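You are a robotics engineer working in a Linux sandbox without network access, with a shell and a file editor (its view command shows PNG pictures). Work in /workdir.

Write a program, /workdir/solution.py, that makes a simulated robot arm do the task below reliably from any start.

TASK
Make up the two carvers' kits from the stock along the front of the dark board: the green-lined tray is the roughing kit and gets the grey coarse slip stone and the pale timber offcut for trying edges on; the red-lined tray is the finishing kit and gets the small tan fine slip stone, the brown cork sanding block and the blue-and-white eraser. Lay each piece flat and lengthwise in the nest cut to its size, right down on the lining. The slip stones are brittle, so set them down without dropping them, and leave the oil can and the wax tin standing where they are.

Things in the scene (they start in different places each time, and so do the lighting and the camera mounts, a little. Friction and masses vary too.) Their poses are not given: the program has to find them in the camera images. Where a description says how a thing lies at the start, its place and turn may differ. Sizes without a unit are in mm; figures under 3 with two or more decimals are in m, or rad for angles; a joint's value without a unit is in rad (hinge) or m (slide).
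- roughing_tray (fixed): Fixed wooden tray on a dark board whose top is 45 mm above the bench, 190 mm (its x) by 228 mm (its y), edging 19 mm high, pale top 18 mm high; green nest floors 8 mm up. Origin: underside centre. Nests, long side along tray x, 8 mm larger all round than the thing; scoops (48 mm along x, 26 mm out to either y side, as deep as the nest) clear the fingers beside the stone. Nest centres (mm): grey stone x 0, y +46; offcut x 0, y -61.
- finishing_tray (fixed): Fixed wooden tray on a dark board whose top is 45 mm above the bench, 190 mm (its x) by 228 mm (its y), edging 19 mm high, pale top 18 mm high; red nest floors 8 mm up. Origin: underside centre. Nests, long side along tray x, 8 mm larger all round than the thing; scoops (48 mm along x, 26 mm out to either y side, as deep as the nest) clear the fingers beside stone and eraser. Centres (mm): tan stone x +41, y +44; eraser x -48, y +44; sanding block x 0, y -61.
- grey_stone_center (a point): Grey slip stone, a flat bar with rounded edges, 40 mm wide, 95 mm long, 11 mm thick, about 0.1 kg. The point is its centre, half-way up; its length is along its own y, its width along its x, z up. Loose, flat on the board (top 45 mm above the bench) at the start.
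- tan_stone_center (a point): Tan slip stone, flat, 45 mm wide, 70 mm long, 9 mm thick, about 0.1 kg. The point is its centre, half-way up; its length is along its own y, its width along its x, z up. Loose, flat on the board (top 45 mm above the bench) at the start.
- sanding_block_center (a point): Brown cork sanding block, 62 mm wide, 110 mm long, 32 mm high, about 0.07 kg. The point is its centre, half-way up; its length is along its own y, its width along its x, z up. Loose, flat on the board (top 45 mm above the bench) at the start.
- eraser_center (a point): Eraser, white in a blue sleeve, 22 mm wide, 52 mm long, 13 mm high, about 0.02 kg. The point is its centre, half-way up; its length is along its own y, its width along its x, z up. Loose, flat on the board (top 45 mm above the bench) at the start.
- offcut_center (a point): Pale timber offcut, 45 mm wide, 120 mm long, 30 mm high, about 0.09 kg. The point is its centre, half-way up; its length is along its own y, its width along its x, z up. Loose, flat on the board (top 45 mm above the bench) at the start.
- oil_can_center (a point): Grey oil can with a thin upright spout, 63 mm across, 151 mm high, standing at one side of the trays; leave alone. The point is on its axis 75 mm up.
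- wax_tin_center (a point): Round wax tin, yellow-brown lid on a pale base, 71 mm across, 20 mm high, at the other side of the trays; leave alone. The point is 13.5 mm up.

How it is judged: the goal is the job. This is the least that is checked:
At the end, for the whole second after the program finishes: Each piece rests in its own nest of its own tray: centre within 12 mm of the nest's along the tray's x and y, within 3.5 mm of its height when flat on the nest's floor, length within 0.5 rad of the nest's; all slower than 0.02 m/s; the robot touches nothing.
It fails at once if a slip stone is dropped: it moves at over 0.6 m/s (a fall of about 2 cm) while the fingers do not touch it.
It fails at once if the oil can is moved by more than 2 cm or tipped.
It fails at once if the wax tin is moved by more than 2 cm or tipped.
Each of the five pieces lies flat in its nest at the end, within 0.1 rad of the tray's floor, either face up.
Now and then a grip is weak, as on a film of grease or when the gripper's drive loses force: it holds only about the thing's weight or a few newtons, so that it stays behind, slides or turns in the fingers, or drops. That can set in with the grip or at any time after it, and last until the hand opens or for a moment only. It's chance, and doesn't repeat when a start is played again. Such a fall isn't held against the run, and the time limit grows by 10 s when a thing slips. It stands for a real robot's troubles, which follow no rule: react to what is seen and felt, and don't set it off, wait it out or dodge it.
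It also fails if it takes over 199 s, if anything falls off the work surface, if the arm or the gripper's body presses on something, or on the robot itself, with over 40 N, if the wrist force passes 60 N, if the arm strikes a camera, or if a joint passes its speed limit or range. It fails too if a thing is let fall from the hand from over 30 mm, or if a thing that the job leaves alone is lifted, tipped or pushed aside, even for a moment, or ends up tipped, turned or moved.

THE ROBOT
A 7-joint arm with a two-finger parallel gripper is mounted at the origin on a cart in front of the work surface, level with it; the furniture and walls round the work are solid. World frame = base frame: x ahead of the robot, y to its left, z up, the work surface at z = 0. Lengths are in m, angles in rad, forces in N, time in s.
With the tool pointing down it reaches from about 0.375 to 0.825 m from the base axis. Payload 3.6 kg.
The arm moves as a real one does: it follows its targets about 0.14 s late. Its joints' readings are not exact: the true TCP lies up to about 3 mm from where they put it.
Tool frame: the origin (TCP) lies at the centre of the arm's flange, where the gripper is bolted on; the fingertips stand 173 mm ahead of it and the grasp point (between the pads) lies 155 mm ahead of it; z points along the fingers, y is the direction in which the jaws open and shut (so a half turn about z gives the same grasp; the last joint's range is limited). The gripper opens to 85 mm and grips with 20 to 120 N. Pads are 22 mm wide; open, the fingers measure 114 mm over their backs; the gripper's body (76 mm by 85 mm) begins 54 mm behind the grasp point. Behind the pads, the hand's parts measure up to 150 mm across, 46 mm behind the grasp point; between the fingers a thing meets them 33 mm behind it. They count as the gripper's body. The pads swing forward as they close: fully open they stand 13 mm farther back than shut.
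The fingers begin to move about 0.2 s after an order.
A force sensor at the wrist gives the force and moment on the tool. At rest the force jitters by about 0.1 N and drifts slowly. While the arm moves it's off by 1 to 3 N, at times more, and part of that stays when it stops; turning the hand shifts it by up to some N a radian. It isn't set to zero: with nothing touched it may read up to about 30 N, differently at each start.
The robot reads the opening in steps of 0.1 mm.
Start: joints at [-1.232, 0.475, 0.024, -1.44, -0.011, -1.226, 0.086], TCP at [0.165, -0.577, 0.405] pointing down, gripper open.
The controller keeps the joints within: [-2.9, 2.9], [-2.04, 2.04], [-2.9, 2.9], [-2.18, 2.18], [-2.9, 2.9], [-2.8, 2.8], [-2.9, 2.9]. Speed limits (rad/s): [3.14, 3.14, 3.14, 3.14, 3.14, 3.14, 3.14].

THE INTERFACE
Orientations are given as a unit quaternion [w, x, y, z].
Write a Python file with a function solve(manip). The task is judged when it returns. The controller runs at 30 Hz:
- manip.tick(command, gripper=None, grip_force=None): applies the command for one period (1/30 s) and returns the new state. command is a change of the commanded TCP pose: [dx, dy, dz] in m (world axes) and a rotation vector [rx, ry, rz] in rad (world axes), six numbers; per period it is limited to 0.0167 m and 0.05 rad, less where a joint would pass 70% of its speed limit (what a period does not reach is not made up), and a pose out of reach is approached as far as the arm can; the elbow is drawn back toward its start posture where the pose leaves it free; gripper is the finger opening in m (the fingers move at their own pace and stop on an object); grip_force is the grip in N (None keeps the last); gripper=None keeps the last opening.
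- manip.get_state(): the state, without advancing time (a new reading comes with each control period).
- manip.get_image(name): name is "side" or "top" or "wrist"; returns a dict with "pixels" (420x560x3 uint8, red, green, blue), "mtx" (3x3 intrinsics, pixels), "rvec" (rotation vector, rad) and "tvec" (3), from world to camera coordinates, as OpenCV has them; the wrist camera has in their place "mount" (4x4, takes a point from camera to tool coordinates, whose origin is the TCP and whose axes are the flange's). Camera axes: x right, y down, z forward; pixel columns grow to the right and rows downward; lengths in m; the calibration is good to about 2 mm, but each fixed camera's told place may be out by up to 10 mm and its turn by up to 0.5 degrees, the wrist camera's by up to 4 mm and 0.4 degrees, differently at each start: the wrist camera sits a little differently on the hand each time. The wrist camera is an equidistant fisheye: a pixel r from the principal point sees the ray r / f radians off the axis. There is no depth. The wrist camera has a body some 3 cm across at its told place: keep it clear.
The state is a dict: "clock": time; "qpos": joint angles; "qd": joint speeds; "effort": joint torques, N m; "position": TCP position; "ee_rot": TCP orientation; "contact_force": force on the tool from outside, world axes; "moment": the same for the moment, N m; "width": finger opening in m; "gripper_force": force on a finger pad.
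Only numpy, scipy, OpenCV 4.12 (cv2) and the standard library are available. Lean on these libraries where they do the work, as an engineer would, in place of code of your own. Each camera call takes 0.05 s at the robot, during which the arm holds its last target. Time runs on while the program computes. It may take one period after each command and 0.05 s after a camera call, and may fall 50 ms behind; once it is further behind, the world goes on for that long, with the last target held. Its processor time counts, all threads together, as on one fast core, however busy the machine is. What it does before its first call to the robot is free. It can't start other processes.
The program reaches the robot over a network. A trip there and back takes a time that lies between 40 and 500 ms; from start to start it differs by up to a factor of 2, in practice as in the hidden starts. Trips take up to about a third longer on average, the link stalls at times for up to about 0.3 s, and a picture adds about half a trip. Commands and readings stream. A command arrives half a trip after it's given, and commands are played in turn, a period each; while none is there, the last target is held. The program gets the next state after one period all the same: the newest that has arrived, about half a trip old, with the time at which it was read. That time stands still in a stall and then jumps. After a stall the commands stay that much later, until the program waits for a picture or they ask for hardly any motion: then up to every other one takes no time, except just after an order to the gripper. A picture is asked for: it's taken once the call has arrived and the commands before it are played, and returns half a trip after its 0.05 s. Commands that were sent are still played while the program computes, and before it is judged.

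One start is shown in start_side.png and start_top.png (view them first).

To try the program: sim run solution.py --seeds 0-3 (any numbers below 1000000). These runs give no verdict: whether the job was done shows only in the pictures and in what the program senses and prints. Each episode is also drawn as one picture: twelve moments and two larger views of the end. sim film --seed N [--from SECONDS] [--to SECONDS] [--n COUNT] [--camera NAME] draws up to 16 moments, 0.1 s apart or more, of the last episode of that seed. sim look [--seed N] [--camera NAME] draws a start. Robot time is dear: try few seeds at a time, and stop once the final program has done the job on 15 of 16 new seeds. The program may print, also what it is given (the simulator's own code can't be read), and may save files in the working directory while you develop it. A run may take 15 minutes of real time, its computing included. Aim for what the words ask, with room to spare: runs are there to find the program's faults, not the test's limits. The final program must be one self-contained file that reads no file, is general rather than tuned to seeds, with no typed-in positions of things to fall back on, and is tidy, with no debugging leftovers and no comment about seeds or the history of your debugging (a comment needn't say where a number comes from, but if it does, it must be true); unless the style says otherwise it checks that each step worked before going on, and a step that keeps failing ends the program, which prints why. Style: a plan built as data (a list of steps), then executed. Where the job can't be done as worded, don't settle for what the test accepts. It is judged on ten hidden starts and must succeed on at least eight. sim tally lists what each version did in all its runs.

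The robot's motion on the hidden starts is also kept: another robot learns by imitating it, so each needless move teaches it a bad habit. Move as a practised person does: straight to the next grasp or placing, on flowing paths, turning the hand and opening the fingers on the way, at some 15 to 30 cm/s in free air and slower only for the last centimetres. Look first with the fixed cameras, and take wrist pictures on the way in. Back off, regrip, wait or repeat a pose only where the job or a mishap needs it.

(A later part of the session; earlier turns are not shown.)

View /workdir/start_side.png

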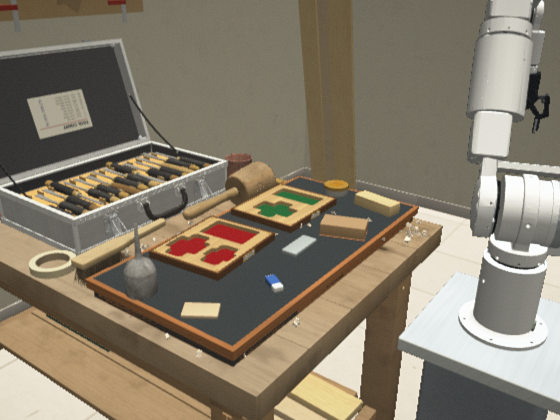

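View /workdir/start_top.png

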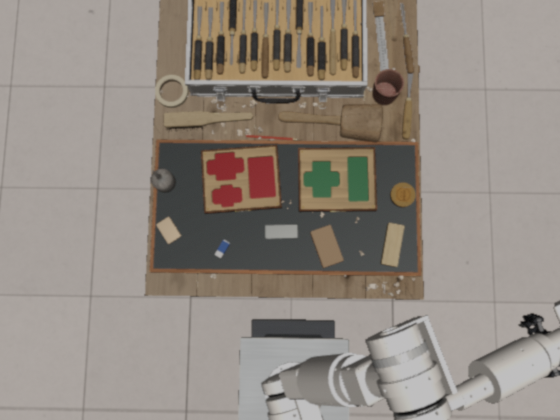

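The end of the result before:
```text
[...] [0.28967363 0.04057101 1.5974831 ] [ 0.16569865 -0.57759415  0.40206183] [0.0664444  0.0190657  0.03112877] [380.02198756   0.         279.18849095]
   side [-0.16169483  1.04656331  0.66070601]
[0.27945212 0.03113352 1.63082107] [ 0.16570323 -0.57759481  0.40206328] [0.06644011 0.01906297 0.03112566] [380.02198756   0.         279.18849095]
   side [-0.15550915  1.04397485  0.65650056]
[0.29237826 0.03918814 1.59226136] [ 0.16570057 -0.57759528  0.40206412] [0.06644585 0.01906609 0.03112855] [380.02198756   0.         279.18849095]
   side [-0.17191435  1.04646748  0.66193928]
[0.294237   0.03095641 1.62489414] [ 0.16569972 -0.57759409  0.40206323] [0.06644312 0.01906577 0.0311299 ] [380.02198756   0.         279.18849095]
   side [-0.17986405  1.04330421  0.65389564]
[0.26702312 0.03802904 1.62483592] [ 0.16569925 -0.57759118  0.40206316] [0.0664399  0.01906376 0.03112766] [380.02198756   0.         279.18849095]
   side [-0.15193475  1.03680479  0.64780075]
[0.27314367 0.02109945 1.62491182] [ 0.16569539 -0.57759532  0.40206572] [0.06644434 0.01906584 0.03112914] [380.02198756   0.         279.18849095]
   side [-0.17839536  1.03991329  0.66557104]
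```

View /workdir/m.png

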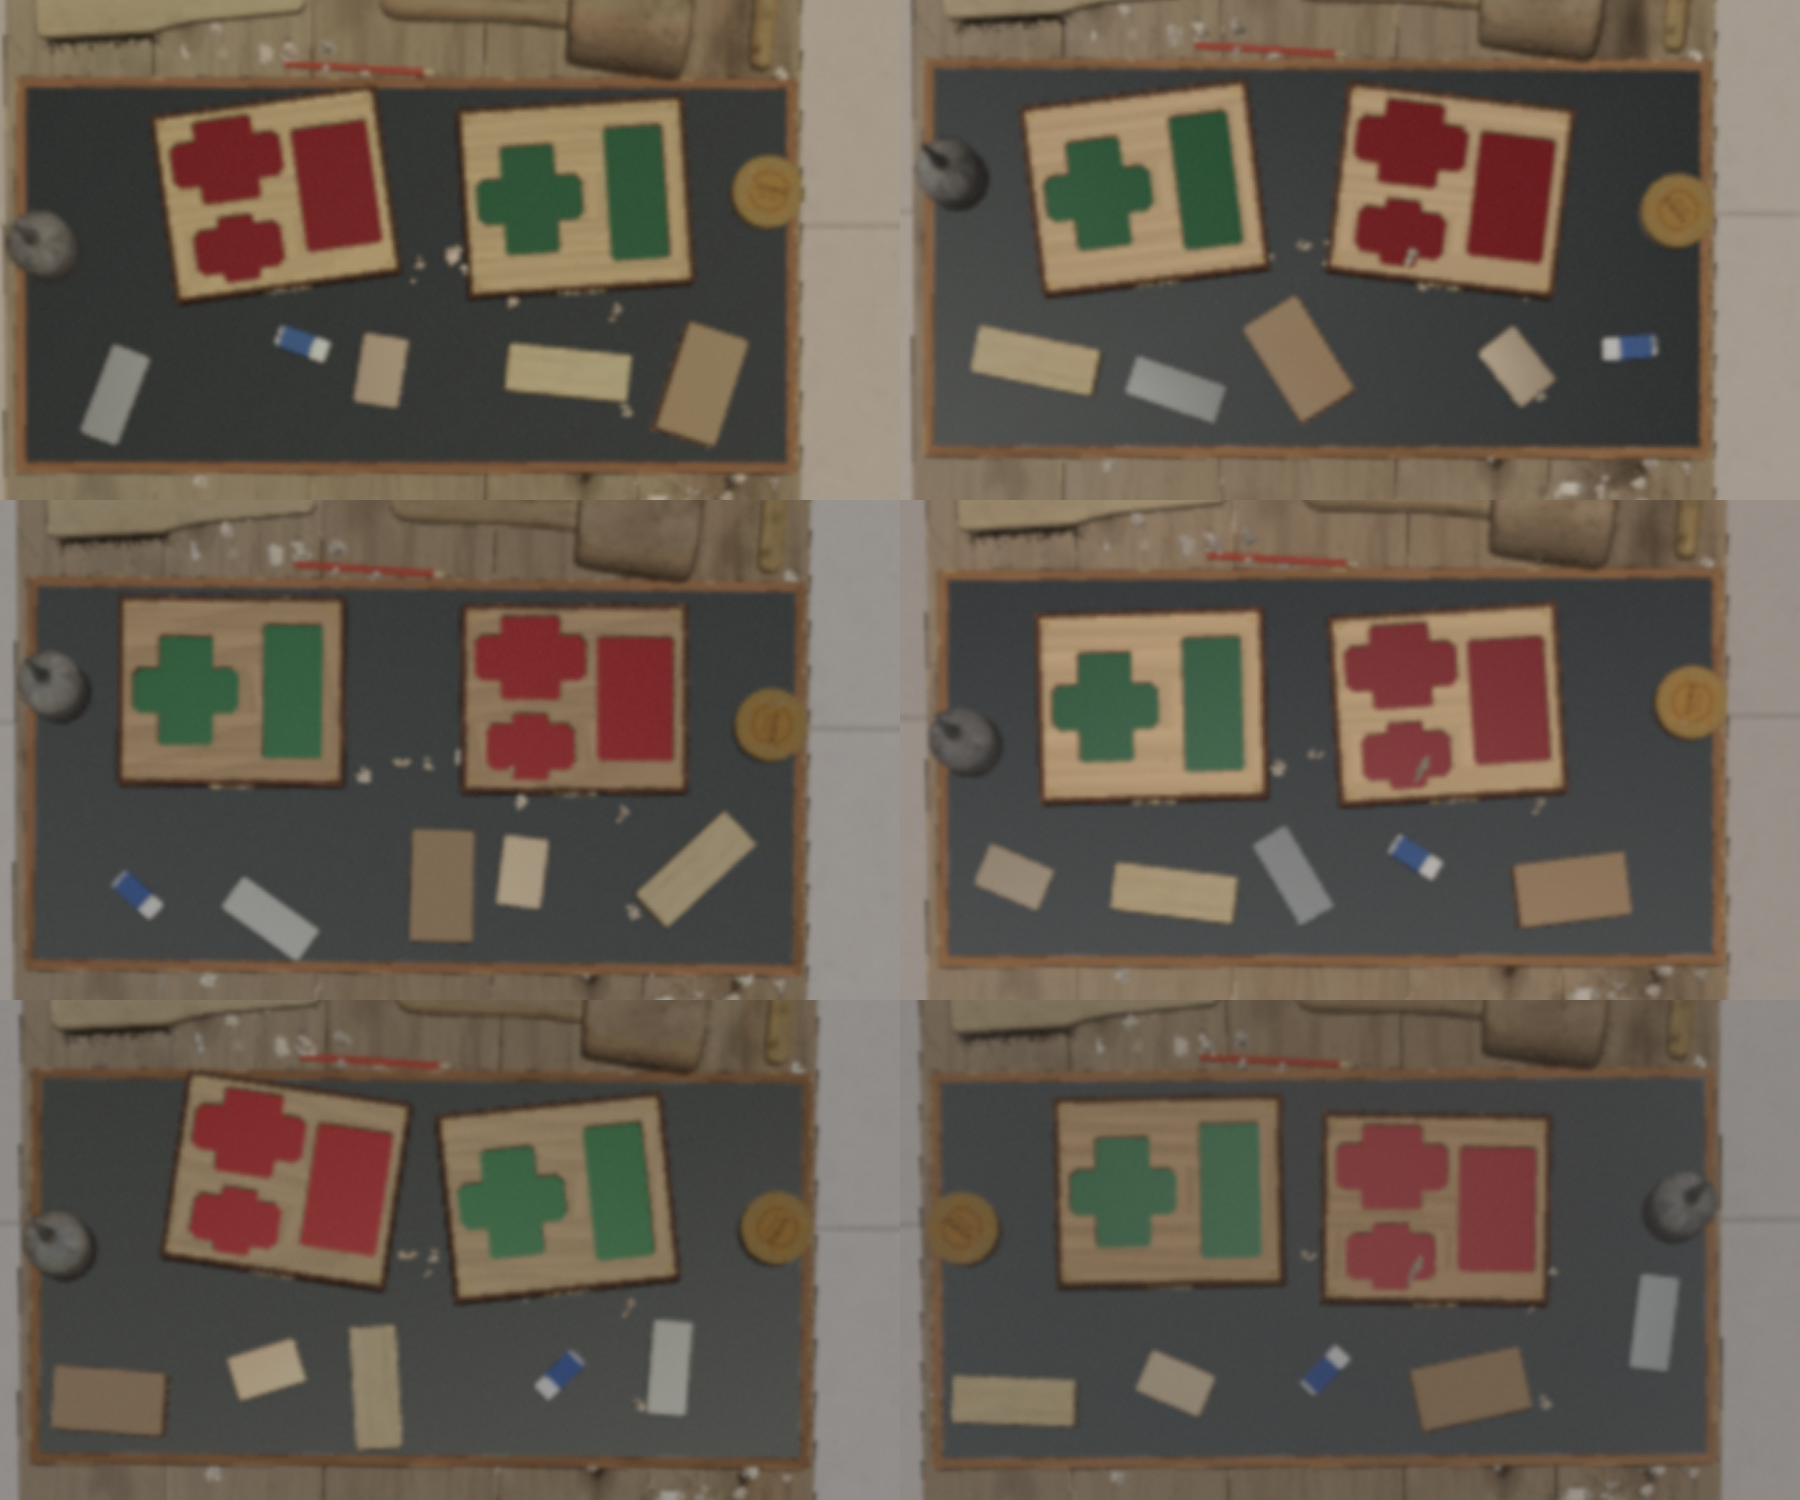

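```bash
cd /workdir; cat > probe1.py <<'E'
import numpy as np, pickle
from scipy.spatial.transform import Rotation as Ro
def solve(m):
    np.set_printoptions(precision=4,suppress=True,linewidth=200)
    s=m.get_state(); R=Ro.from_quat(s['ee_rot'],scalar_first=True)
    cur={'p':np.array(s['position']),'R':R}; log=[]; ims=[]
    def down(y): return Ro.from_euler('z',y)*Ro.from_euler('x',np.pi)
    def step(p,R,g=None,f=None,tag=''):
        s=m.tick(np.r_[p-cur['p'],(R*cur['R'].inv()).as_rotvec()],g,f); cur['p']=p; cur['R']=R
        log.append((tag,p.copy(),s)); return s
    def go(p,yaw,T,g=None,tag=''):
        p0=cur['p'];R0=cur['R'];rv=(down(yaw)*R0.inv()).as_rotvec();n=int(T*30)
        for i in range(1,n+1):
            u=i/n;u=u**3*(10-15*u+6*u*u); step(p0+u*(np.array(p)-p0),Ro.from_rotvec(rv*u)*R0,g,tag=tag)
    def hold(n,g=None,f=None,tag=''):
        for i in range(n): s=step(cur['p'],cur['R'],g,f,tag)
        return s
    def pic(tag):
        a=m.get_state()['clock']; im=m.get_image('wrist'); s=m.get_state(); ims.append((tag,im,s,cur['p'].copy()))
        print(tag,a,s['clock'],s['position']-cur['p'],(Ro.from_quat(s['ee_rot'],scalar_first=True)*cur['R'].inv()).as_rotvec(),s['width'],s['qpos'])
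    def touch(tag,zmin):
        f0=hold(10,tag=tag)['contact_force'][2]
        while cur['p'][2]>zmin:
            s=step(cur['p']-[0,0,.004/30],cur['R'],tag=tag)
            if s['contact_force'][2]-f0>4: break
        hold(20,tag=tag)
    Z=.045+.173
    go([.43,.068,Z+.12],-.12,3.5,.066,'a'); pic('h120'); hold(15,tag='a'); pic('h120b')
    go([.43,.068,Z+.06],-.12,.8,tag='b'); hold(6,tag='b'); pic('h60')
    go([.43,.068,Z+.001],-.12,1.2,tag='c'); touch('t1',Z-.015); pic('touch')
    go(cur['p']+[0,0,.007],-.12,.4,tag='d'); z=cur['p'][2]
    hold(30,0.0,40,'close'); pic('grasp')
    go([.43,.068,z+.06],-.12,.8,tag='e'); hold(6,tag='e'); pic('lift')
    go([.642,.224,z+.06],.13,1.5,tag='f'); hold(6,tag='f'); pic('nest60')
    go([.642,.224,z+.035],.13,.6,tag='f'); hold(6,tag='f'); pic('nest35')
    go([.642,.224,z+.02],.13,.6,tag='g'); touch('t2',z); pic('down')
    hold(25,.06,tag='open'); pic('open')
    go(cur['p']+[0,0,.1],.13,.8,tag='h'); hold(6); pic('up')
    go([.43,-.12,Z+.10],1.45,2,.085,tag='h'); hold(6); pic('offcut')
    go([.415,-.25,Z+.10],-.3,2,tag='h'); hold(6); pic('block')
    go([.45,.15,Z+.08],1.2,2,.045,tag='h'); hold(6); pic('eraser')
    go([.405,.335,Z+.08],-.4,2,.06,tag='h'); hold(6); pic('grey')
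    go([.6,-.12,Z+.10],0,2,.0,tag='h'); hold(6); pic('green')
    pickle.dump((log,ims),open('/workdir/d/p1.pkl','wb'))
E
sim run probe1.py --seeds 1; python3 -c "
import pickle,numpy as np,cv2
np.set_printoptions(precision=4,suppress=True,linewidth=200)
log,ims=pickle.load(open('d/p1.pkl','rb'))
L=[cv2.putText(i[1]['pixels'][...,::-1].copy(),i[0],(5,20),0,.7,(0,255,255),2) for i in ims[1:]]
L+=[L[0]*0]*(15-len(L))
cv2.imwrite('m.png',np.vstack([np.hstack(L[i:i+3]) for i in range(0,15,3)]))
for k,(t,p,s) in enumerate(log):
  if t in('t1','close','t2','open') and k%2==0 or k%10==0: print(t,round(s['clock'],3),p[2].round(4),s['position']-p,s['contact_force'].round(1),s['width'],round(s['gripper_force'],1))
"
```

View /workdir/m.png

```text
seed 1: ran (43.37 s)
  peaks (forces smoothed over 0.04 s; joint_speed as a share of its limit): {'wrist_N': 28.28, 'joint_speed': 0.57}
  printed:
    h120 3.35 3.95 [-0.0012  0.0004  0.0026] [-0.0053 -0.0023 -0.0011] 0.066015 [ 0.0257  0.1994  0.2814 -2.0316 -0.0765 -0.9191  0.4698]
    h120b 4.45 5.025 [-0.0012  0.0007  0.0026] [-0.0046 -0.0019 -0.0009] 0.066015 [ 0.0811  0.2074  0.2173 -2.0197 -0.0621 -0.9196  0.4528]
    h60 6.025 6.6083 [-0.0019  0.0004  0.0022] [-0.0054 -0.0003 -0.0007] 0.066015 [ 0.176   0.3118  0.1095 -2.0754 -0.0564 -0.7581  0.4424]
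    touch 9.8333 10.4583 [-0.0011  0.0004  0.004 ] [-0.0054 -0.0019 -0.0018] 0.066015 [ 0.3058  0.4525 -0.0512 -2.0908  0.0297 -0.5985  0.3574]
    grasp 11.875 12.4667 [ 0.     -0.0002  0.0048] [-0.003  -0.0086 -0.003 ] 0.0 [ 0.3247  0.443  -0.0779 -2.0787  0.0491 -0.6141  0.3378]
    lift 13.45 14.0417 [-0.0014  0.0018  0.0025] [-0.0047 -0.0015  0.0014] 0.0 [ 0.3483  0.3429 -0.0984 -2.026   0.0401 -0.7745  0.3458]
    nest60 15.7833 16.3583 [-0.0014  0.0015  0.0028] [-0.0038 -0.0038  0.0007] 0.0 [ 0.3623  0.7179  0.0775 -1.3419 -0.0634 -1.0821  0.3202]
    nest35 17.1667 17.6833 [-0.0009  0.0001  0.0028] [-0.0038 -0.0033 -0.0019] 0.0 [ 0.365   0.7451  0.0687 -1.362  -0.0598 -1.035   0.3182]
    down 24.2917 24.8667 [-0.0012  0.0007  0.0035] [-0.0047 -0.003  -0.0005] 0.0 [ 0.3766  0.7863  0.0504 -1.3829 -0.0498 -0.9727  0.3111]
    open 25.7 26.25 [-0.0018  0.0011  0.002 ] [-0.0042 -0.0011  0.0006] 0.05994 [ 0.3775  0.7877  0.05   -1.3844 -0.0481 -0.9713  0.3098]
    up 27.2667 27.8333 [-0.0012  0.0006  0.0021] [-0.0042 -0.002  -0.0012] 0.05994 [ 0.37    0.685   0.0624 -1.2951 -0.0481 -1.1627  0.3091]
    offcut 30.0333 30.625 [-0.0018  0.0001  0.0041] [ 0.0011 -0.0071 -0.002 ] 0.08505 [-0.2196  0.272   0.0591 -1.99   -0.0178 -0.8732 -1.5989]
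    block 32.8333 33.4167 [-0.      0.0001  0.002 ] [-0.005  -0.0005  0.0372] 0.08505 [-0.2332  0.4167 -0.2811 -1.8202  0.1363 -0.9209 -0.3106]
    eraser 35.6667 36.2583 [-0.0011  0.0005  0.0026] [ 0.0005 -0.0051  0.0383] 0.044955 [ 0.3225  0.3417  0.1235 -1.9557 -0.0575 -0.8425 -0.7609]
    grey 38.4333 38.9167 [-0.0012  0.0013  0.002 ] [-0.0055  0.0003  0.0375] 0.05994 [ 0.9114  0.4887 -0.1785 -1.7474  0.1002 -0.9184  1.055 ]
    green 41.2833 41.9 [-0.0012  0.001   0.0027] [-0.0042 -0.0026  0.0392] 0.0 [-0.0885  0.58   -0.0495 -1.5055  0.0269 -1.0536 -0.1819]
seed 1 drawn, picture: /workdir/pics/film_7_1.png
1 run
a 0.0 0.4021 [-0. -0.  0.] [  1.8 -11.2  -5.1] 0.085455 0.0
a 0.217 0.4014 [-0.0026 -0.0063  0.0007] [  1.8 -11.1  -4.9] 0.085455 0.0
a 0.533 0.3984 [-0.0156 -0.0369  0.0047] [  1.4 -11.   -4.8] 0.066285 0.0
a 0.825 0.392 [-0.0368 -0.0862  0.011 ] [  1.7 -10.9  -5.5] 0.066015 0.0
a 1.183 0.3828 [-0.0589 -0.1386  0.0166] [  1.  -11.3  -5.5] 0.066015 0.0
a 1.55 0.3717 [-0.0698 -0.1668  0.0198] [  2.2 -10.2  -4.9] 0.066015 0.0
a 1.883 0.3605 [-0.0739 -0.1782  0.0211] [ 1.8 -9.2 -3.6] 0.066015 0.0
a 2.208 0.3506 [-0.0688 -0.167   0.0201] [ 3.9 -8.  -5.8] 0.066015 0.0
a 2.533 0.3433 [-0.0549 -0.1315  0.0176] [ 2.6 -7.6 -4.8] 0.066015 0.0
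a 2.875 0.3392 [-0.0374 -0.0793  0.0119] [ 2.8 -7.4 -5.4] 0.066015 0.0
a 3.208 0.338 [-0.0177 -0.0308  0.0072] [ 4.  -8.4 -6.6] 0.066015 0.0
a 4.15 0.338 [-0.0011  0.0004  0.0026] [ 2.9 -7.9 -5.3] 0.066015 0.0
b 5.067 0.338 [-0.0012  0.0006  0.0026] [ 2.7 -8.1 -5.2] 0.066015 0.0
b 5.4 0.3127 [-0.0012  0.0006  0.0279] [ 2.8 -8.  -5.2] 0.066015 0.0
b 5.717 0.279 [0.0006 0.0012 0.0524] [ 2.9 -7.8 -5.1] 0.066015 0.0
c 6.642 0.278 [-0.002   0.0004  0.0022] [ 2.9 -7.9 -5. ] 0.066015 0.0
c 6.975 0.2679 [-0.0016  0.0005  0.0124] [ 2.8 -7.9 -5. ] 0.066015 0.0
c 7.3 0.2395 [-0.0011  0.0006  0.039 ] [ 2.7 -8.4 -5.2] 0.066015 0.0
c 7.642 0.2203 [-0.0002  0.0009  0.0376] [ 2.5 -8.3 -4.8] 0.066015 0.0
t1 7.842 0.219 [-0.0008  0.0007  0.021 ] [ 2.4 -7.3 -4.8] 0.066015 0.0
t1 7.9 0.219 [-0.0009  0.0007  0.0165] [ 2.7 -8.  -5.1] 0.066015 0.0
t1 7.983 0.219 [-0.001   0.0007  0.011 ] [ 2.8 -8.1 -4.7] 0.066015 0.0
t1 8.05 0.219 [-0.0011  0.0006  0.0077] [ 2.5 -7.4 -5.6] 0.066015 0.0
t1 8.1 0.219 [-0.0011  0.0006  0.0059] [ 2.6 -7.9 -4.9] 0.066015 0.0
t1 8.167 0.2189 [-0.0011  0.0006  0.0044] [ 3.1 -7.9 -5.2] 0.066015 0.0
t1 8.258 0.2186 [-0.0012  0.0006  0.0035] [ 2.8 -8.  -5.1] 0.066015 0.0
t1 8.317 0.2183 [-0.0014  0.0005  0.0034] [ 2.6 -8.1 -5.1] 0.066015 0.0
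t1 8.383 0.2181 [-0.0017  0.0005  0.0034] [ 2.8 -8.  -4.7] 0.066015 0.0
t1 8.45 0.2178 [-0.002   0.0004  0.0035] [ 3.1 -7.8 -5.3] 0.066015 0.0
t1 8.517 0.2175 [-0.0023  0.0003  0.0036] [ 2.6 -7.9 -4.8] 0.066015 0.0
t1 8.583 0.2173 [-0.0026  0.0002  0.0037] [ 2.7 -7.8 -5.2] 0.066015 0.0
t1 8.633 0.217 [-0.0025  0.0002  0.004 ] [ 2.7 -7.8 -4.9] 0.066015 0.0
t1 8.7 0.2167 [-0.0021  0.0003  0.0043] [ 2.8 -7.9 -5. ] 0.066015 0.0
t1 8.758 0.2165 [-0.0019  0.0004  0.0045] [ 3.  -7.9 -4.9] 0.066015 0.0
t1 8.825 0.2162 [-0.0017  0.0005  0.0046] [ 2.8 -8.1 -5. ] 0.066015 0.0
t1 8.875 0.2159 [-0.0016  0.0005  0.0047] [ 2.8 -8.  -4.9] 0.066015 0.0
t1 8.992 0.2157 [-0.0014  0.0005  0.0046] [ 2.8 -7.8 -5.1] 0.066015 0.0
t1 9.058 0.2154 [-0.0013  0.0006  0.0046] [ 2.8 -8.  -5.1] 0.066015 0.0
t1 9.125 0.2151 [-0.0013  0.0006  0.0048] [ 2.5 -7.6 -2.6] 0.066015 1.2
t1 9.192 0.2149 [-0.0012  0.0006  0.0049] [ 2.9 -7.7 -0.6] 0.066015 2.2
t1 9.25 0.2149 [-0.0012  0.0006  0.0048] [ 3.  -7.6  1.4] 0.066015 3.2
t1 9.25 0.2149 [-0.0012  0.0006  0.0048] [ 3.  -7.6  1.4] 0.066015 3.2
t1 9.308 0.2149 [-0.0012  0.0006  0.0047] [ 2.1 -7.6  3.6] 0.066015 4.3
t1 9.442 0.2149 [-0.0012  0.0006  0.0045] [ 0.8 -7.6  8.2] 0.066015 6.6
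t1 9.492 0.2149 [-0.0011  0.0005  0.0044] [ 0.6 -7.4  9.8] 0.066015 7.5
t1 9.558 0.2149 [-0.0011  0.0005  0.0043] [ 0.3 -7.5 12.4] 0.066015 8.6
t1 9.658 0.2149 [-0.0011  0.0005  0.0041] [-0.9 -7.6 15.4] 0.066015 10.1
t1 9.7 0.2149 [-0.0011  0.0004  0.0041] [-0.8 -7.4 15.9] 0.066015 10.4
t1 9.767 0.2149 [-0.0011  0.0004  0.0041] [-0.8 -7.4 16.6] 0.066015 10.7
t1 9.833 0.2149 [-0.0011  0.0004  0.0041] [-1.1 -7.4 16.7] 0.066015 10.8
d 10.6 0.2163 [-0.0011  0.0004  0.0026] [-2.1 -7.7 18. ] 0.066015 11.4
close 10.925 0.2219 [-0.0011  0.0004 -0.0029] [-2.2 -7.7 17.5] 0.066015 11.2
close 11.0 0.2219 [-0.0011  0.0004 -0.0028] [-1.8 -7.8 14.8] 0.066015 9.9
close 11.067 0.2219 [-0.0011  0.0005 -0.0026] [-0.5 -7.5 10.9] 0.066015 7.9
close 11.142 0.2219 [-0.001   0.0006 -0.0024] [ 1.6 -7.5  5.4] 0.066015 5.3
close 11.192 0.2219 [-0.001   0.0007 -0.0021] [ 3.  -7.6 -0.3] 0.066015 2.3
close 11.242 0.2219 [-0.001   0.0008 -0.0017] [ 2.9 -7.7 -5.4] 0.066015 0.0
close 11.317 0.2219 [-0.0013  0.0007 -0.0006] [ 2.9 -7.6 -4.9] 0.066015 0.0
close 11.383 0.2219 [-0.0012  0.0007  0.0003] [ 3.2 -8.  -4.9] 0.066015 0.0
close 11.475 0.2219 [-0.0012  0.0007  0.0012] [ 3.  -8.2 -5.1] 0.065475 0.0
close 11.542 0.2219 [-0.0012  0.0006  0.0016] [ 2.8 -8.1 -5.1] 0.056565000000000004 0.0
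close 11.608 0.2219 [-0.0012  0.0003  0.0022] [ -2.8 -11.    4. ] 0.04671 3.9
close 11.675 0.2219 [-0.0007 -0.002   0.0034] [ -1.  -11.9  13.3] 0.036585 9.2
close 11.742 0.2219 [-0.0001 -0.004   0.0045] [-2.2 -3.2 28. ] 0.02673 16.6
close 11.808 0.2219 [ 0.0004 -0.0004  0.005 ] [ 2.2 -4.2 19.6] 0.01674 12.6
close 11.875 0.2219 [0.0004 0.0011 0.005 ] [ 1.9 -8.7 17. ] 0.006615 9.6
e 12.525 0.2222 [-0.     -0.0002  0.0045] [ 3.2 -8.5  5.5] 0.0 5.2
e 12.85 0.2519 [-0.     -0.0002 -0.0252] [ 3.4 -8.1  5.7] 0.0 5.2
e 13.183 0.2816 [-0.0017 -0.0012 -0.0439] [ 3.1 -7.4 -5. ] 0.0 0.0
f 14.158 0.2819 [-0.0015  0.0015  0.0025] [ 3.  -7.7 -5. ] 0.0 0.0
f 14.492 0.2819 [-0.027  -0.0183  0.0026] [ 2.9 -7.9 -5. ] 0.0 0.0
f 14.825 0.2819 [-0.0963 -0.0716  0.0046] [ 2.6 -8.7 -4.8] 0.0 0.0
f 15.167 0.2819 [-0.1219 -0.0937  0.004 ] [ 2.2 -8.5 -5.4] 0.0 0.0
f 15.467 0.2819 [-0.0768 -0.0612  0.004 ] [ 2.3 -7.9 -5.2] 0.0 0.0
f 16.367 0.2818 [-0.0014  0.0016  0.0029] [ 2.5 -7.5 -5. ] 0.0 0.0
f 16.683 0.2643 [-0.0015  0.0018  0.0202] [ 2.6 -7.4 -5. ] 0.0 0.0
f 17.058 0.2569 [-0.0003  0.0016  0.0221] [ 2.5 -7.4 -4.6] 0.0 0.0
g 17.942 0.2524 [-0.0011  0.0006  0.0071] [ 2.7 -7.1 -4.9] 0.0 0.0
g 18.292 0.2419 [-0.0011  0.0006  0.0163] [ 2.8 -7.3 -5. ] 0.0 0.0
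t2 18.35 0.2419 [-0.0012  0.0006  0.0148] [ 2.9 -7.2 -4.7] 0.0 0.0
t2 18.408 0.2419 [-0.0012  0.0006  0.0129] [ 3.1 -7.7 -4.8] 0.0 0.0
t2 18.467 0.2419 [-0.0012  0.0006  0.0107] [ 2.5 -7.5 -4.9] 0.0 0.0
t2 18.567 0.2419 [-0.0012  0.0006  0.0084] [ 2.3 -7.4 -4.5] 0.0 0.0
t2 18.625 0.2419 [-0.0011  0.0006  0.0067] [ 2.5 -7.6 -5.2] 0.0 0.0
t2 18.692 0.2417 [-0.0012  0.0006  0.0049] [ 3.1 -7.6 -5.1] 0.0 0.0
t2 18.725 0.2415 [-0.0012  0.0006  0.0044] [ 2.7 -7.7 -5.2] 0.0 0.0
t2 18.792 0.2412 [-0.0012  0.0006  0.0038] [ 2.5 -7.3 -5.2] 0.0 0.0
t2 18.883 0.2409 [-0.0012  0.0006  0.0037] [ 2.8 -7.4 -5.1] 0.0 0.0
t2 18.942 0.2407 [-0.0012  0.0006  0.0039] [ 2.8 -7.6 -5.1] 0.0 0.0
t2 18.983 0.2404 [-0.0012  0.0006  0.0041] [ 2.7 -7.5 -5.2] 0.0 0.0
t2 19.083 0.2401 [-0.0012  0.0006  0.0043] [ 2.7 -7.5 -5. ] 0.0 0.0
t2 19.15 0.2399 [-0.0012  0.0006  0.0045] [ 2.7 -7.7 -5.3] 0.0 0.0
t2 19.208 0.2396 [-0.0012  0.0006  0.0046] [ 2.7 -7.5 -5.1] 0.0 0.0
t2 19.3 0.2393 [-0.0011  0.0006  0.0045] [ 2.7 -7.5 -5.2] 0.0 0.0
t2 19.367 0.2391 [-0.0011  0.0006  0.0045] [ 2.8 -7.7 -5.1] 0.0 0.0
t2 19.417 0.2388 [-0.0011  0.0006  0.0045] [ 2.8 -7.5 -5.2] 0.0 0.0
t2 19.483 0.2385 [-0.0012  0.0006  0.0045] [ 2.8 -7.9 -5.3] 0.0 0.0
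t2 19.567 0.2383 [-0.0012  0.0006  0.0044] [ 2.8 -7.6 -5. ] 0.0 0.0
t2 19.633 0.238 [-0.0012  0.0006  0.0045] [ 2.6 -7.6 -5.2] 0.0 0.0
t2 19.7 0.2377 [-0.0012  0.0006  0.0045] [ 2.6 -7.7 -4.9] 0.0 0.0
t2 19.7 0.2375 [-0.0012  0.0006  0.0047] [ 2.6 -7.7 -4.9] 0.0 0.0
t2 19.75 0.2372 [-0.0012  0.0006  0.0048] [ 2.6 -7.6 -5.1] 0.0 0.0
t2 19.9 0.2369 [-0.0012  0.0006  0.0045] [ 2.5 -7.4 -5.3] 0.0 0.0
t2 19.942 0.2367 [-0.0012  0.0006  0.0046] [ 2.6 -7.5 -5.2] 0.0 0.0
t2 20.008 0.2364 [-0.0012  0.0006  0.0046] [ 2.6 -7.3 -5.2] 0.0 0.0
t2 20.1 0.2361 [-0.0012  0.0006  0.0045] [ 2.5 -7.4 -5.5] 0.0 0.0
t2 20.125 0.2359 [-0.0012  0.0006  0.0046] [ 2.4 -7.4 -5. ] 0.0 0.0
t2 20.192 0.2356 [-0.0012  0.0006  0.0046] [ 2.4 -7.4 -5.2] 0.0 0.0
t2 20.292 0.2353 [-0.0012  0.0006  0.0045] [ 2.6 -7.3 -5.3] 0.0 0.0
t2 20.35 0.2351 [-0.0012  0.0006  0.0046] [ 2.8 -7.5 -5.2] 0.0 0.0
t2 20.417 0.2348 [-0.0012  0.0006  0.0046] [ 2.9 -7.2 -5.3] 0.0 0.0
t2 20.458 0.2345 [-0.0012  0.0006  0.0047] [ 2.8 -7.3 -5.3] 0.0 0.0
t2 20.525 0.2343 [-0.0012  0.0006  0.0047] [ 2.8 -7.3 -5.1] 0.0 0.0
t2 20.625 0.234 [-0.0012  0.0006  0.0046] [ 2.6 -7.7 -5.3] 0.0 0.0
t2 20.7 0.2337 [-0.0012  0.0006  0.0046] [ 2.8 -7.4 -4.8] 0.0 0.0
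t2 20.767 0.2335 [-0.0012  0.0006  0.0046] [ 2.7 -7.6 -4.8] 0.0 0.0
t2 20.783 0.2332 [-0.0012  0.0006  0.0048] [ 2.7 -7.8 -4.9] 0.0 0.0
t2 20.85 0.2329 [-0.0012  0.0006  0.0048] [ 2.5 -7.6 -5.1] 0.0 0.0
t2 20.958 0.2327 [-0.0012  0.0006  0.0047] [ 2.6 -7.4 -5.3] 0.0 0.0
t2 21.033 0.2324 [-0.0012  0.0006  0.0046] [ 2.5 -7.4 -5.1] 0.0 0.0
t2 21.1 0.2321 [-0.0012  0.0006  0.0046] [ 2.7 -7.6 -5. ] 0.0 0.0
t2 21.167 0.2319 [-0.0012  0.0006  0.0046] [ 2.7 -7.4 -5. ] 0.0 0.0
t2 21.233 0.2316 [-0.0012  0.0006  0.0046] [ 2.6 -7.4 -5.2] 0.0 0.0
t2 21.3 0.2313 [-0.0012  0.0006  0.0046] [ 2.7 -7.4 -5. ] 0.0 0.0
t2 21.35 0.2311 [-0.0012  0.0006  0.0047] [ 2.6 -7.3 -5.1] 0.0 0.0
t2 21.417 0.2308 [-0.0012  0.0006  0.0047] [ 2.8 -7.3 -4.8] 0.0 0.0
t2 21.417 0.2305 [-0.0012  0.0006  0.005 ] [ 2.8 -7.3 -4.8] 0.0 0.0
t2 21.483 0.2303 [-0.0012  0.0006  0.005 ] [ 2.6 -7.3 -5.1] 0.0 0.0
t2 21.6 0.23 [-0.0012  0.0006  0.0048] [ 2.5 -7.5 -5.1] 0.0 0.0
t2 21.692 0.2297 [-0.0012  0.0006  0.0047] [ 2.6 -7.1 -4.8] 0.0 0.0
t2 21.767 0.2295 [-0.0012  0.0006  0.0046] [ 2.6 -7.3 -4.8] 0.0 0.0
t2 21.833 0.2292 [-0.0012  0.0006  0.0046] [ 2.7 -7.3 -4.6] 0.0 0.0
t2 21.892 0.2289 [-0.0012  0.0006  0.0047] [ 2.6 -7.5 -5.1] 0.0 0.0
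t2 21.958 0.2287 [-0.0012  0.0006  0.0047] [ 2.6 -7.4 -5. ] 0.0 0.0
t2 22.025 0.2284 [-0.0012  0.0006  0.0047] [ 2.5 -7.4 -4.9] 0.0 0.0
t2 22.067 0.2281 [-0.0012  0.0006  0.0048] [ 3.  -7.3 -5. ] 0.0 0.0
t2 22.125 0.2279 [-0.0012  0.0006  0.0048] [ 2.6 -7.3 -5.2] 0.0 0.0
t2 22.225 0.2276 [-0.0012  0.0006  0.0047] [ 2.9 -7.5 -4.9] 0.0 0.0
t2 22.3 0.2273 [-0.0012  0.0006  0.0046] [ 2.8 -7.3 -4.9] 0.0 0.0
t2 22.367 0.2271 [-0.0012  0.0006  0.0046] [ 2.6 -7.2 -4.9] 0.0 0.0
t2 22.392 0.2268 [-0.0012  0.0006  0.0048] [ 2.8 -7.3 -4.9] 0.0 0.0
t2 22.458 0.2265 [-0.0012  0.0006  0.0048] [ 2.8 -7.5 -5. ] 0.0 0.0
t2 22.558 0.2263 [-0.0012  0.0006  0.0047] [ 2.9 -7.5 -4.7] 0.0 0.0
t2 22.625 0.226 [-0.0012  0.0006  0.0047] [ 2.3 -7.4 -4.8] 0.0 0.0
t2 22.692 0.2257 [-0.0012  0.0006  0.0047] [ 2.8 -7.5 -4.7] 0.0 0.0
t2 22.75 0.2255 [-0.0012  0.0006  0.0047] [ 2.7 -7.3 -4.9] 0.0 0.0
t2 22.825 0.2252 [-0.0012  0.0006  0.0047] [ 2.8 -7.3 -4.9] 0.0 0.0
t2 22.892 0.2249 [-0.0012  0.0006  0.0047] [ 3.  -6.9 -5. ] 0.0 0.0
t2 22.925 0.2247 [-0.0012  0.0006  0.0048] [ 2.9 -7.3 -4.8] 0.0 0.0
t2 22.983 0.2244 [-0.0012  0.0006  0.0048] [ 2.8 -7.3 -4.7] 0.0 0.0
t2 23.1 0.2241 [-0.0012  0.0006  0.0046] [ 2.5 -7.1 -5. ] 0.0 0.0
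t2 23.167 0.2239 [-0.0012  0.0006  0.0046] [ 2.8 -7.3 -4.8] 0.0 0.0
t2 23.233 0.2236 [-0.0012  0.0006  0.0046] [ 2.8 -7.2 -4.7] 0.0 0.0
t2 23.3 0.2233 [-0.0012  0.0006  0.0046] [ 2.7 -7.  -4.9] 0.0 0.0
t2 23.358 0.2231 [-0.0012  0.0006  0.0047] [ 2.6 -7.  -4.8] 0.0 0.0
t2 23.358 0.2228 [-0.0012  0.0006  0.0049] [ 2.6 -7.  -4.8] 0.0 0.0
t2 23.417 0.2225 [-0.0012  0.0006  0.005 ] [ 2.8 -7.2 -4.8] 0.0 0.0
t2 23.567 0.2223 [-0.0012  0.0006  0.0046] [ 2.4 -7.1 -5. ] 0.0 0.0
t2 23.617 0.222 [-0.0012  0.0006  0.0047] [ 2.7 -7.3 -4.8] 0.0 0.0
t2 23.7 0.2219 [-0.0012  0.0006  0.0045] [ 2.7 -7.  -5.2] 0.0 0.0
t2 23.767 0.2219 [-0.0012  0.0006  0.0043] [ 3.  -7.2 -4.9] 0.0 0.0
t2 23.808 0.2219 [-0.0012  0.0006  0.0041] [ 2.8 -7.4 -4.9] 0.0 0.0
t2 23.875 0.2219 [-0.0012  0.0006  0.0038] [ 2.8 -7.1 -4.8] 0.0 0.0
t2 23.967 0.2219 [-0.0012  0.0006  0.0036] [ 2.8 -6.9 -3.7] 0.0 0.5
t2 24.025 0.2219 [-0.0012  0.0006  0.0036] [ 2.8 -7.  -2.5] 0.0 1.3
t2 24.092 0.2219 [-0.0012  0.0006  0.0035] [ 2.8 -7.  -0.5] 0.0 2.3
t2 24.15 0.2219 [-0.0012  0.0007  0.0035] [ 2.7 -7.2  0.3] 0.0 2.7
t2 24.217 0.2219 [-0.0012  0.0007  0.0035] [ 2.6 -6.9  0.9] 0.0 3.0
t2 24.258 0.2219 [-0.0012  0.0007  0.0035] [ 2.7 -7.1  0.8] 0.0 3.0
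open 24.9 0.2219 [-0.0012  0.0007  0.0035] [ 2.6 -6.9  0.7] 0.0 3.0
open 24.967 0.2219 [-0.0012  0.0007  0.0035] [ 2.7 -7.   1. ] 0.0 3.0
open 24.992 0.2219 [-0.0012  0.0007  0.0035] [ 2.7 -6.8  0.8] 0.0 3.0
open 25.058 0.2219 [-0.0012  0.0007  0.0035] [ 2.7 -6.9  0.8] 0.0 3.0
open 25.15 0.2219 [-0.0012  0.0007  0.0035] [ 2.6 -7.2  1.1] 0.0 3.0
open 25.233 0.2219 [-0.0012  0.0007  0.0035] [ 2.7 -7.   0.8] 0.0 3.0
open 25.292 0.2219 [-0.0012  0.0007  0.0035] [ 2.9 -7.   1. ] 0.0 3.0
open 25.358 0.2219 [-0.0012  0.0007  0.0035] [ 2.7 -7.   0.9] 0.0 3.0
open 25.408 0.2219 [-0.0012  0.0006  0.0036] [ 3.5 -8.6  2.4] 0.00135 4.0
open 25.475 0.2219 [-0.0006 -0.0024  0.0038] [ -1.8 -11.9   4. ] 0.0108 4.3
open 25.508 0.2219 [-0.0002 -0.0047  0.0038] [ -3.3 -12.    4.9] 0.015795 5.3
open 25.558 0.2219 [ 0.0006 -0.0084  0.0036] [ -4.5 -14.4   4.5] 0.02322 5.0
open 25.7 0.2219 [-0.0007 -0.0021  0.0022] [ 3.3 -7.9 -5.4] 0.044415 0.0
h 26.408 0.2254 [-0.0018  0.0011 -0.0015] [ 2.6 -7.6 -2.5] 0.05994 1.4
h 26.725 0.2872 [-0.0018  0.0011 -0.0633] [ 2.3 -7.7 -2.3] 0.05994 1.5
h 27.075 0.3219 [-0.0008  0.0008 -0.0608] [ 2.6 -6.7 -3.7] 0.05994 0.0
h 27.975 0.3219 [-0.0006  0.0015  0.0023] [ 2.6 -7.2 -5. ] 0.05994 0.0
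h 28.258 0.3215 [0.0172 0.0304 0.0029] [ 2.5 -7.2 -5. ] 0.05994 0.0
h 28.575 0.3206 [0.0624 0.1056 0.0048] [ 2.8 -6.8 -4.6] 0.08424 0.0
h 28.983 0.3195 [0.0881 0.145  0.0054] [ 2.  -6.  -4.9] 0.08505 0.0
h 29.317 0.3185 [0.0869 0.1391 0.0059] [ 0.9 -6.9 -5.3] 0.08505 0.0
h 29.6 0.318 [0.057  0.0915 0.0056] [ 1.2 -5.8 -5.1] 0.08505 0.0
 29.975 0.318 [0.0112 0.0172 0.0047] [-0.4 -5.6 -5.3] 0.08505 0.0
h 30.933 0.318 [-0.0012  0.0032  0.0027] [-0.4 -5.8 -5.1] 0.08505 0.0
h 31.217 0.318 [0.0005 0.0218 0.002 ] [-0.6 -5.6 -4.7] 0.08505 0.0
h 31.6 0.318 [0.005  0.0499 0.0024] [-0.3 -5.6 -5.7] 0.08505 0.0
h 31.933 0.318 [0.0069 0.0634 0.0023] [ 0.4 -5.5 -5.3] 0.08505 0.0
h 32.275 0.318 [0.0061 0.0509 0.0023] [ 1.5 -6.9 -5.1] 0.08505 0.0
h 32.608 0.318 [0.0031 0.0236 0.0022] [ 3.1 -8.  -5.4] 0.08505 0.0
h 33.475 0.318 [-0.     -0.0001  0.0024] [ 3.1 -8.7 -5.1] 0.08505 0.0
h 33.85 0.3168 [-0.003  -0.0226  0.0038] [ 3.3 -8.5 -5.1] 0.08505 0.0
h 34.192 0.3128 [-0.0099 -0.0945  0.0073] [ 2.2 -9.4 -5.4] 0.05616 0.0
h 34.525 0.3068 [-0.0152 -0.164   0.0108] [ 3.6 -7.6 -4.9] 0.044955 0.0
h 34.8 0.3013 [-0.0167 -0.1886  0.0122] [ 1.3 -8.6 -4.5] 0.044955 0.0
h 35.158 0.2984 [-0.0109 -0.1135  0.0096] [ 1.6 -8.4 -5. ] 0.044955 0.0
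 35.508 0.298 [-0.0064 -0.0283  0.0055] [ 1.  -6.5 -4.2] 0.044955 0.0
h 36.467 0.298 [-0.0008 -0.001   0.0026] [-0.3 -5.9 -4.9] 0.044955 0.0
h 36.8 0.298 [ 0.0043 -0.0219  0.0026] [-0.4 -5.9 -5.1] 0.044955 0.0
h 37.133 0.298 [ 0.0145 -0.0638  0.0027] [ 0.2 -6.5 -5.6] 0.05994 0.0
h 37.458 0.298 [ 0.02   -0.086   0.0026] [ 1.7 -5.7 -4.1] 0.05994 0.0
h 37.775 0.298 [ 0.0183 -0.0774  0.0025] [ 2.8 -6.4 -6.3] 0.05994 0.0
h 38.108 0.298 [ 0.0082 -0.0381  0.0025] [ 1.3 -7.4 -5.5] 0.05994 0.0
 38.433 0.298 [ 0.     -0.0061  0.0024] [ 2.7 -7.4 -4.5] 0.05994 0.0
h 39.367 0.2987 [-0.0076  0.0173  0.0016] [ 3.1 -8.9 -4.9] 0.05994 0.0
h 39.717 0.3022 [-0.0418  0.0951 -0.0015] [ 2.7 -7.8 -5.1] 0.054135 0.0
h 40.083 0.308 [-0.0792  0.1833 -0.0053] [ 1.6 -8.8 -6.1] 0.00054 0.0
h 40.4 0.3138 [-0.0945  0.2214 -0.0069] [ 3.6 -8.2 -4.1] 0.0 0.0
h 40.742 0.3173 [-0.0709  0.1595 -0.0027] [ 3.5 -7.4 -6.2] 0.0 0.0
h 41.075 0.318 [-0.0288  0.0552  0.0018] [ 3.3 -7.3 -4.4] 0.0 0.0
```

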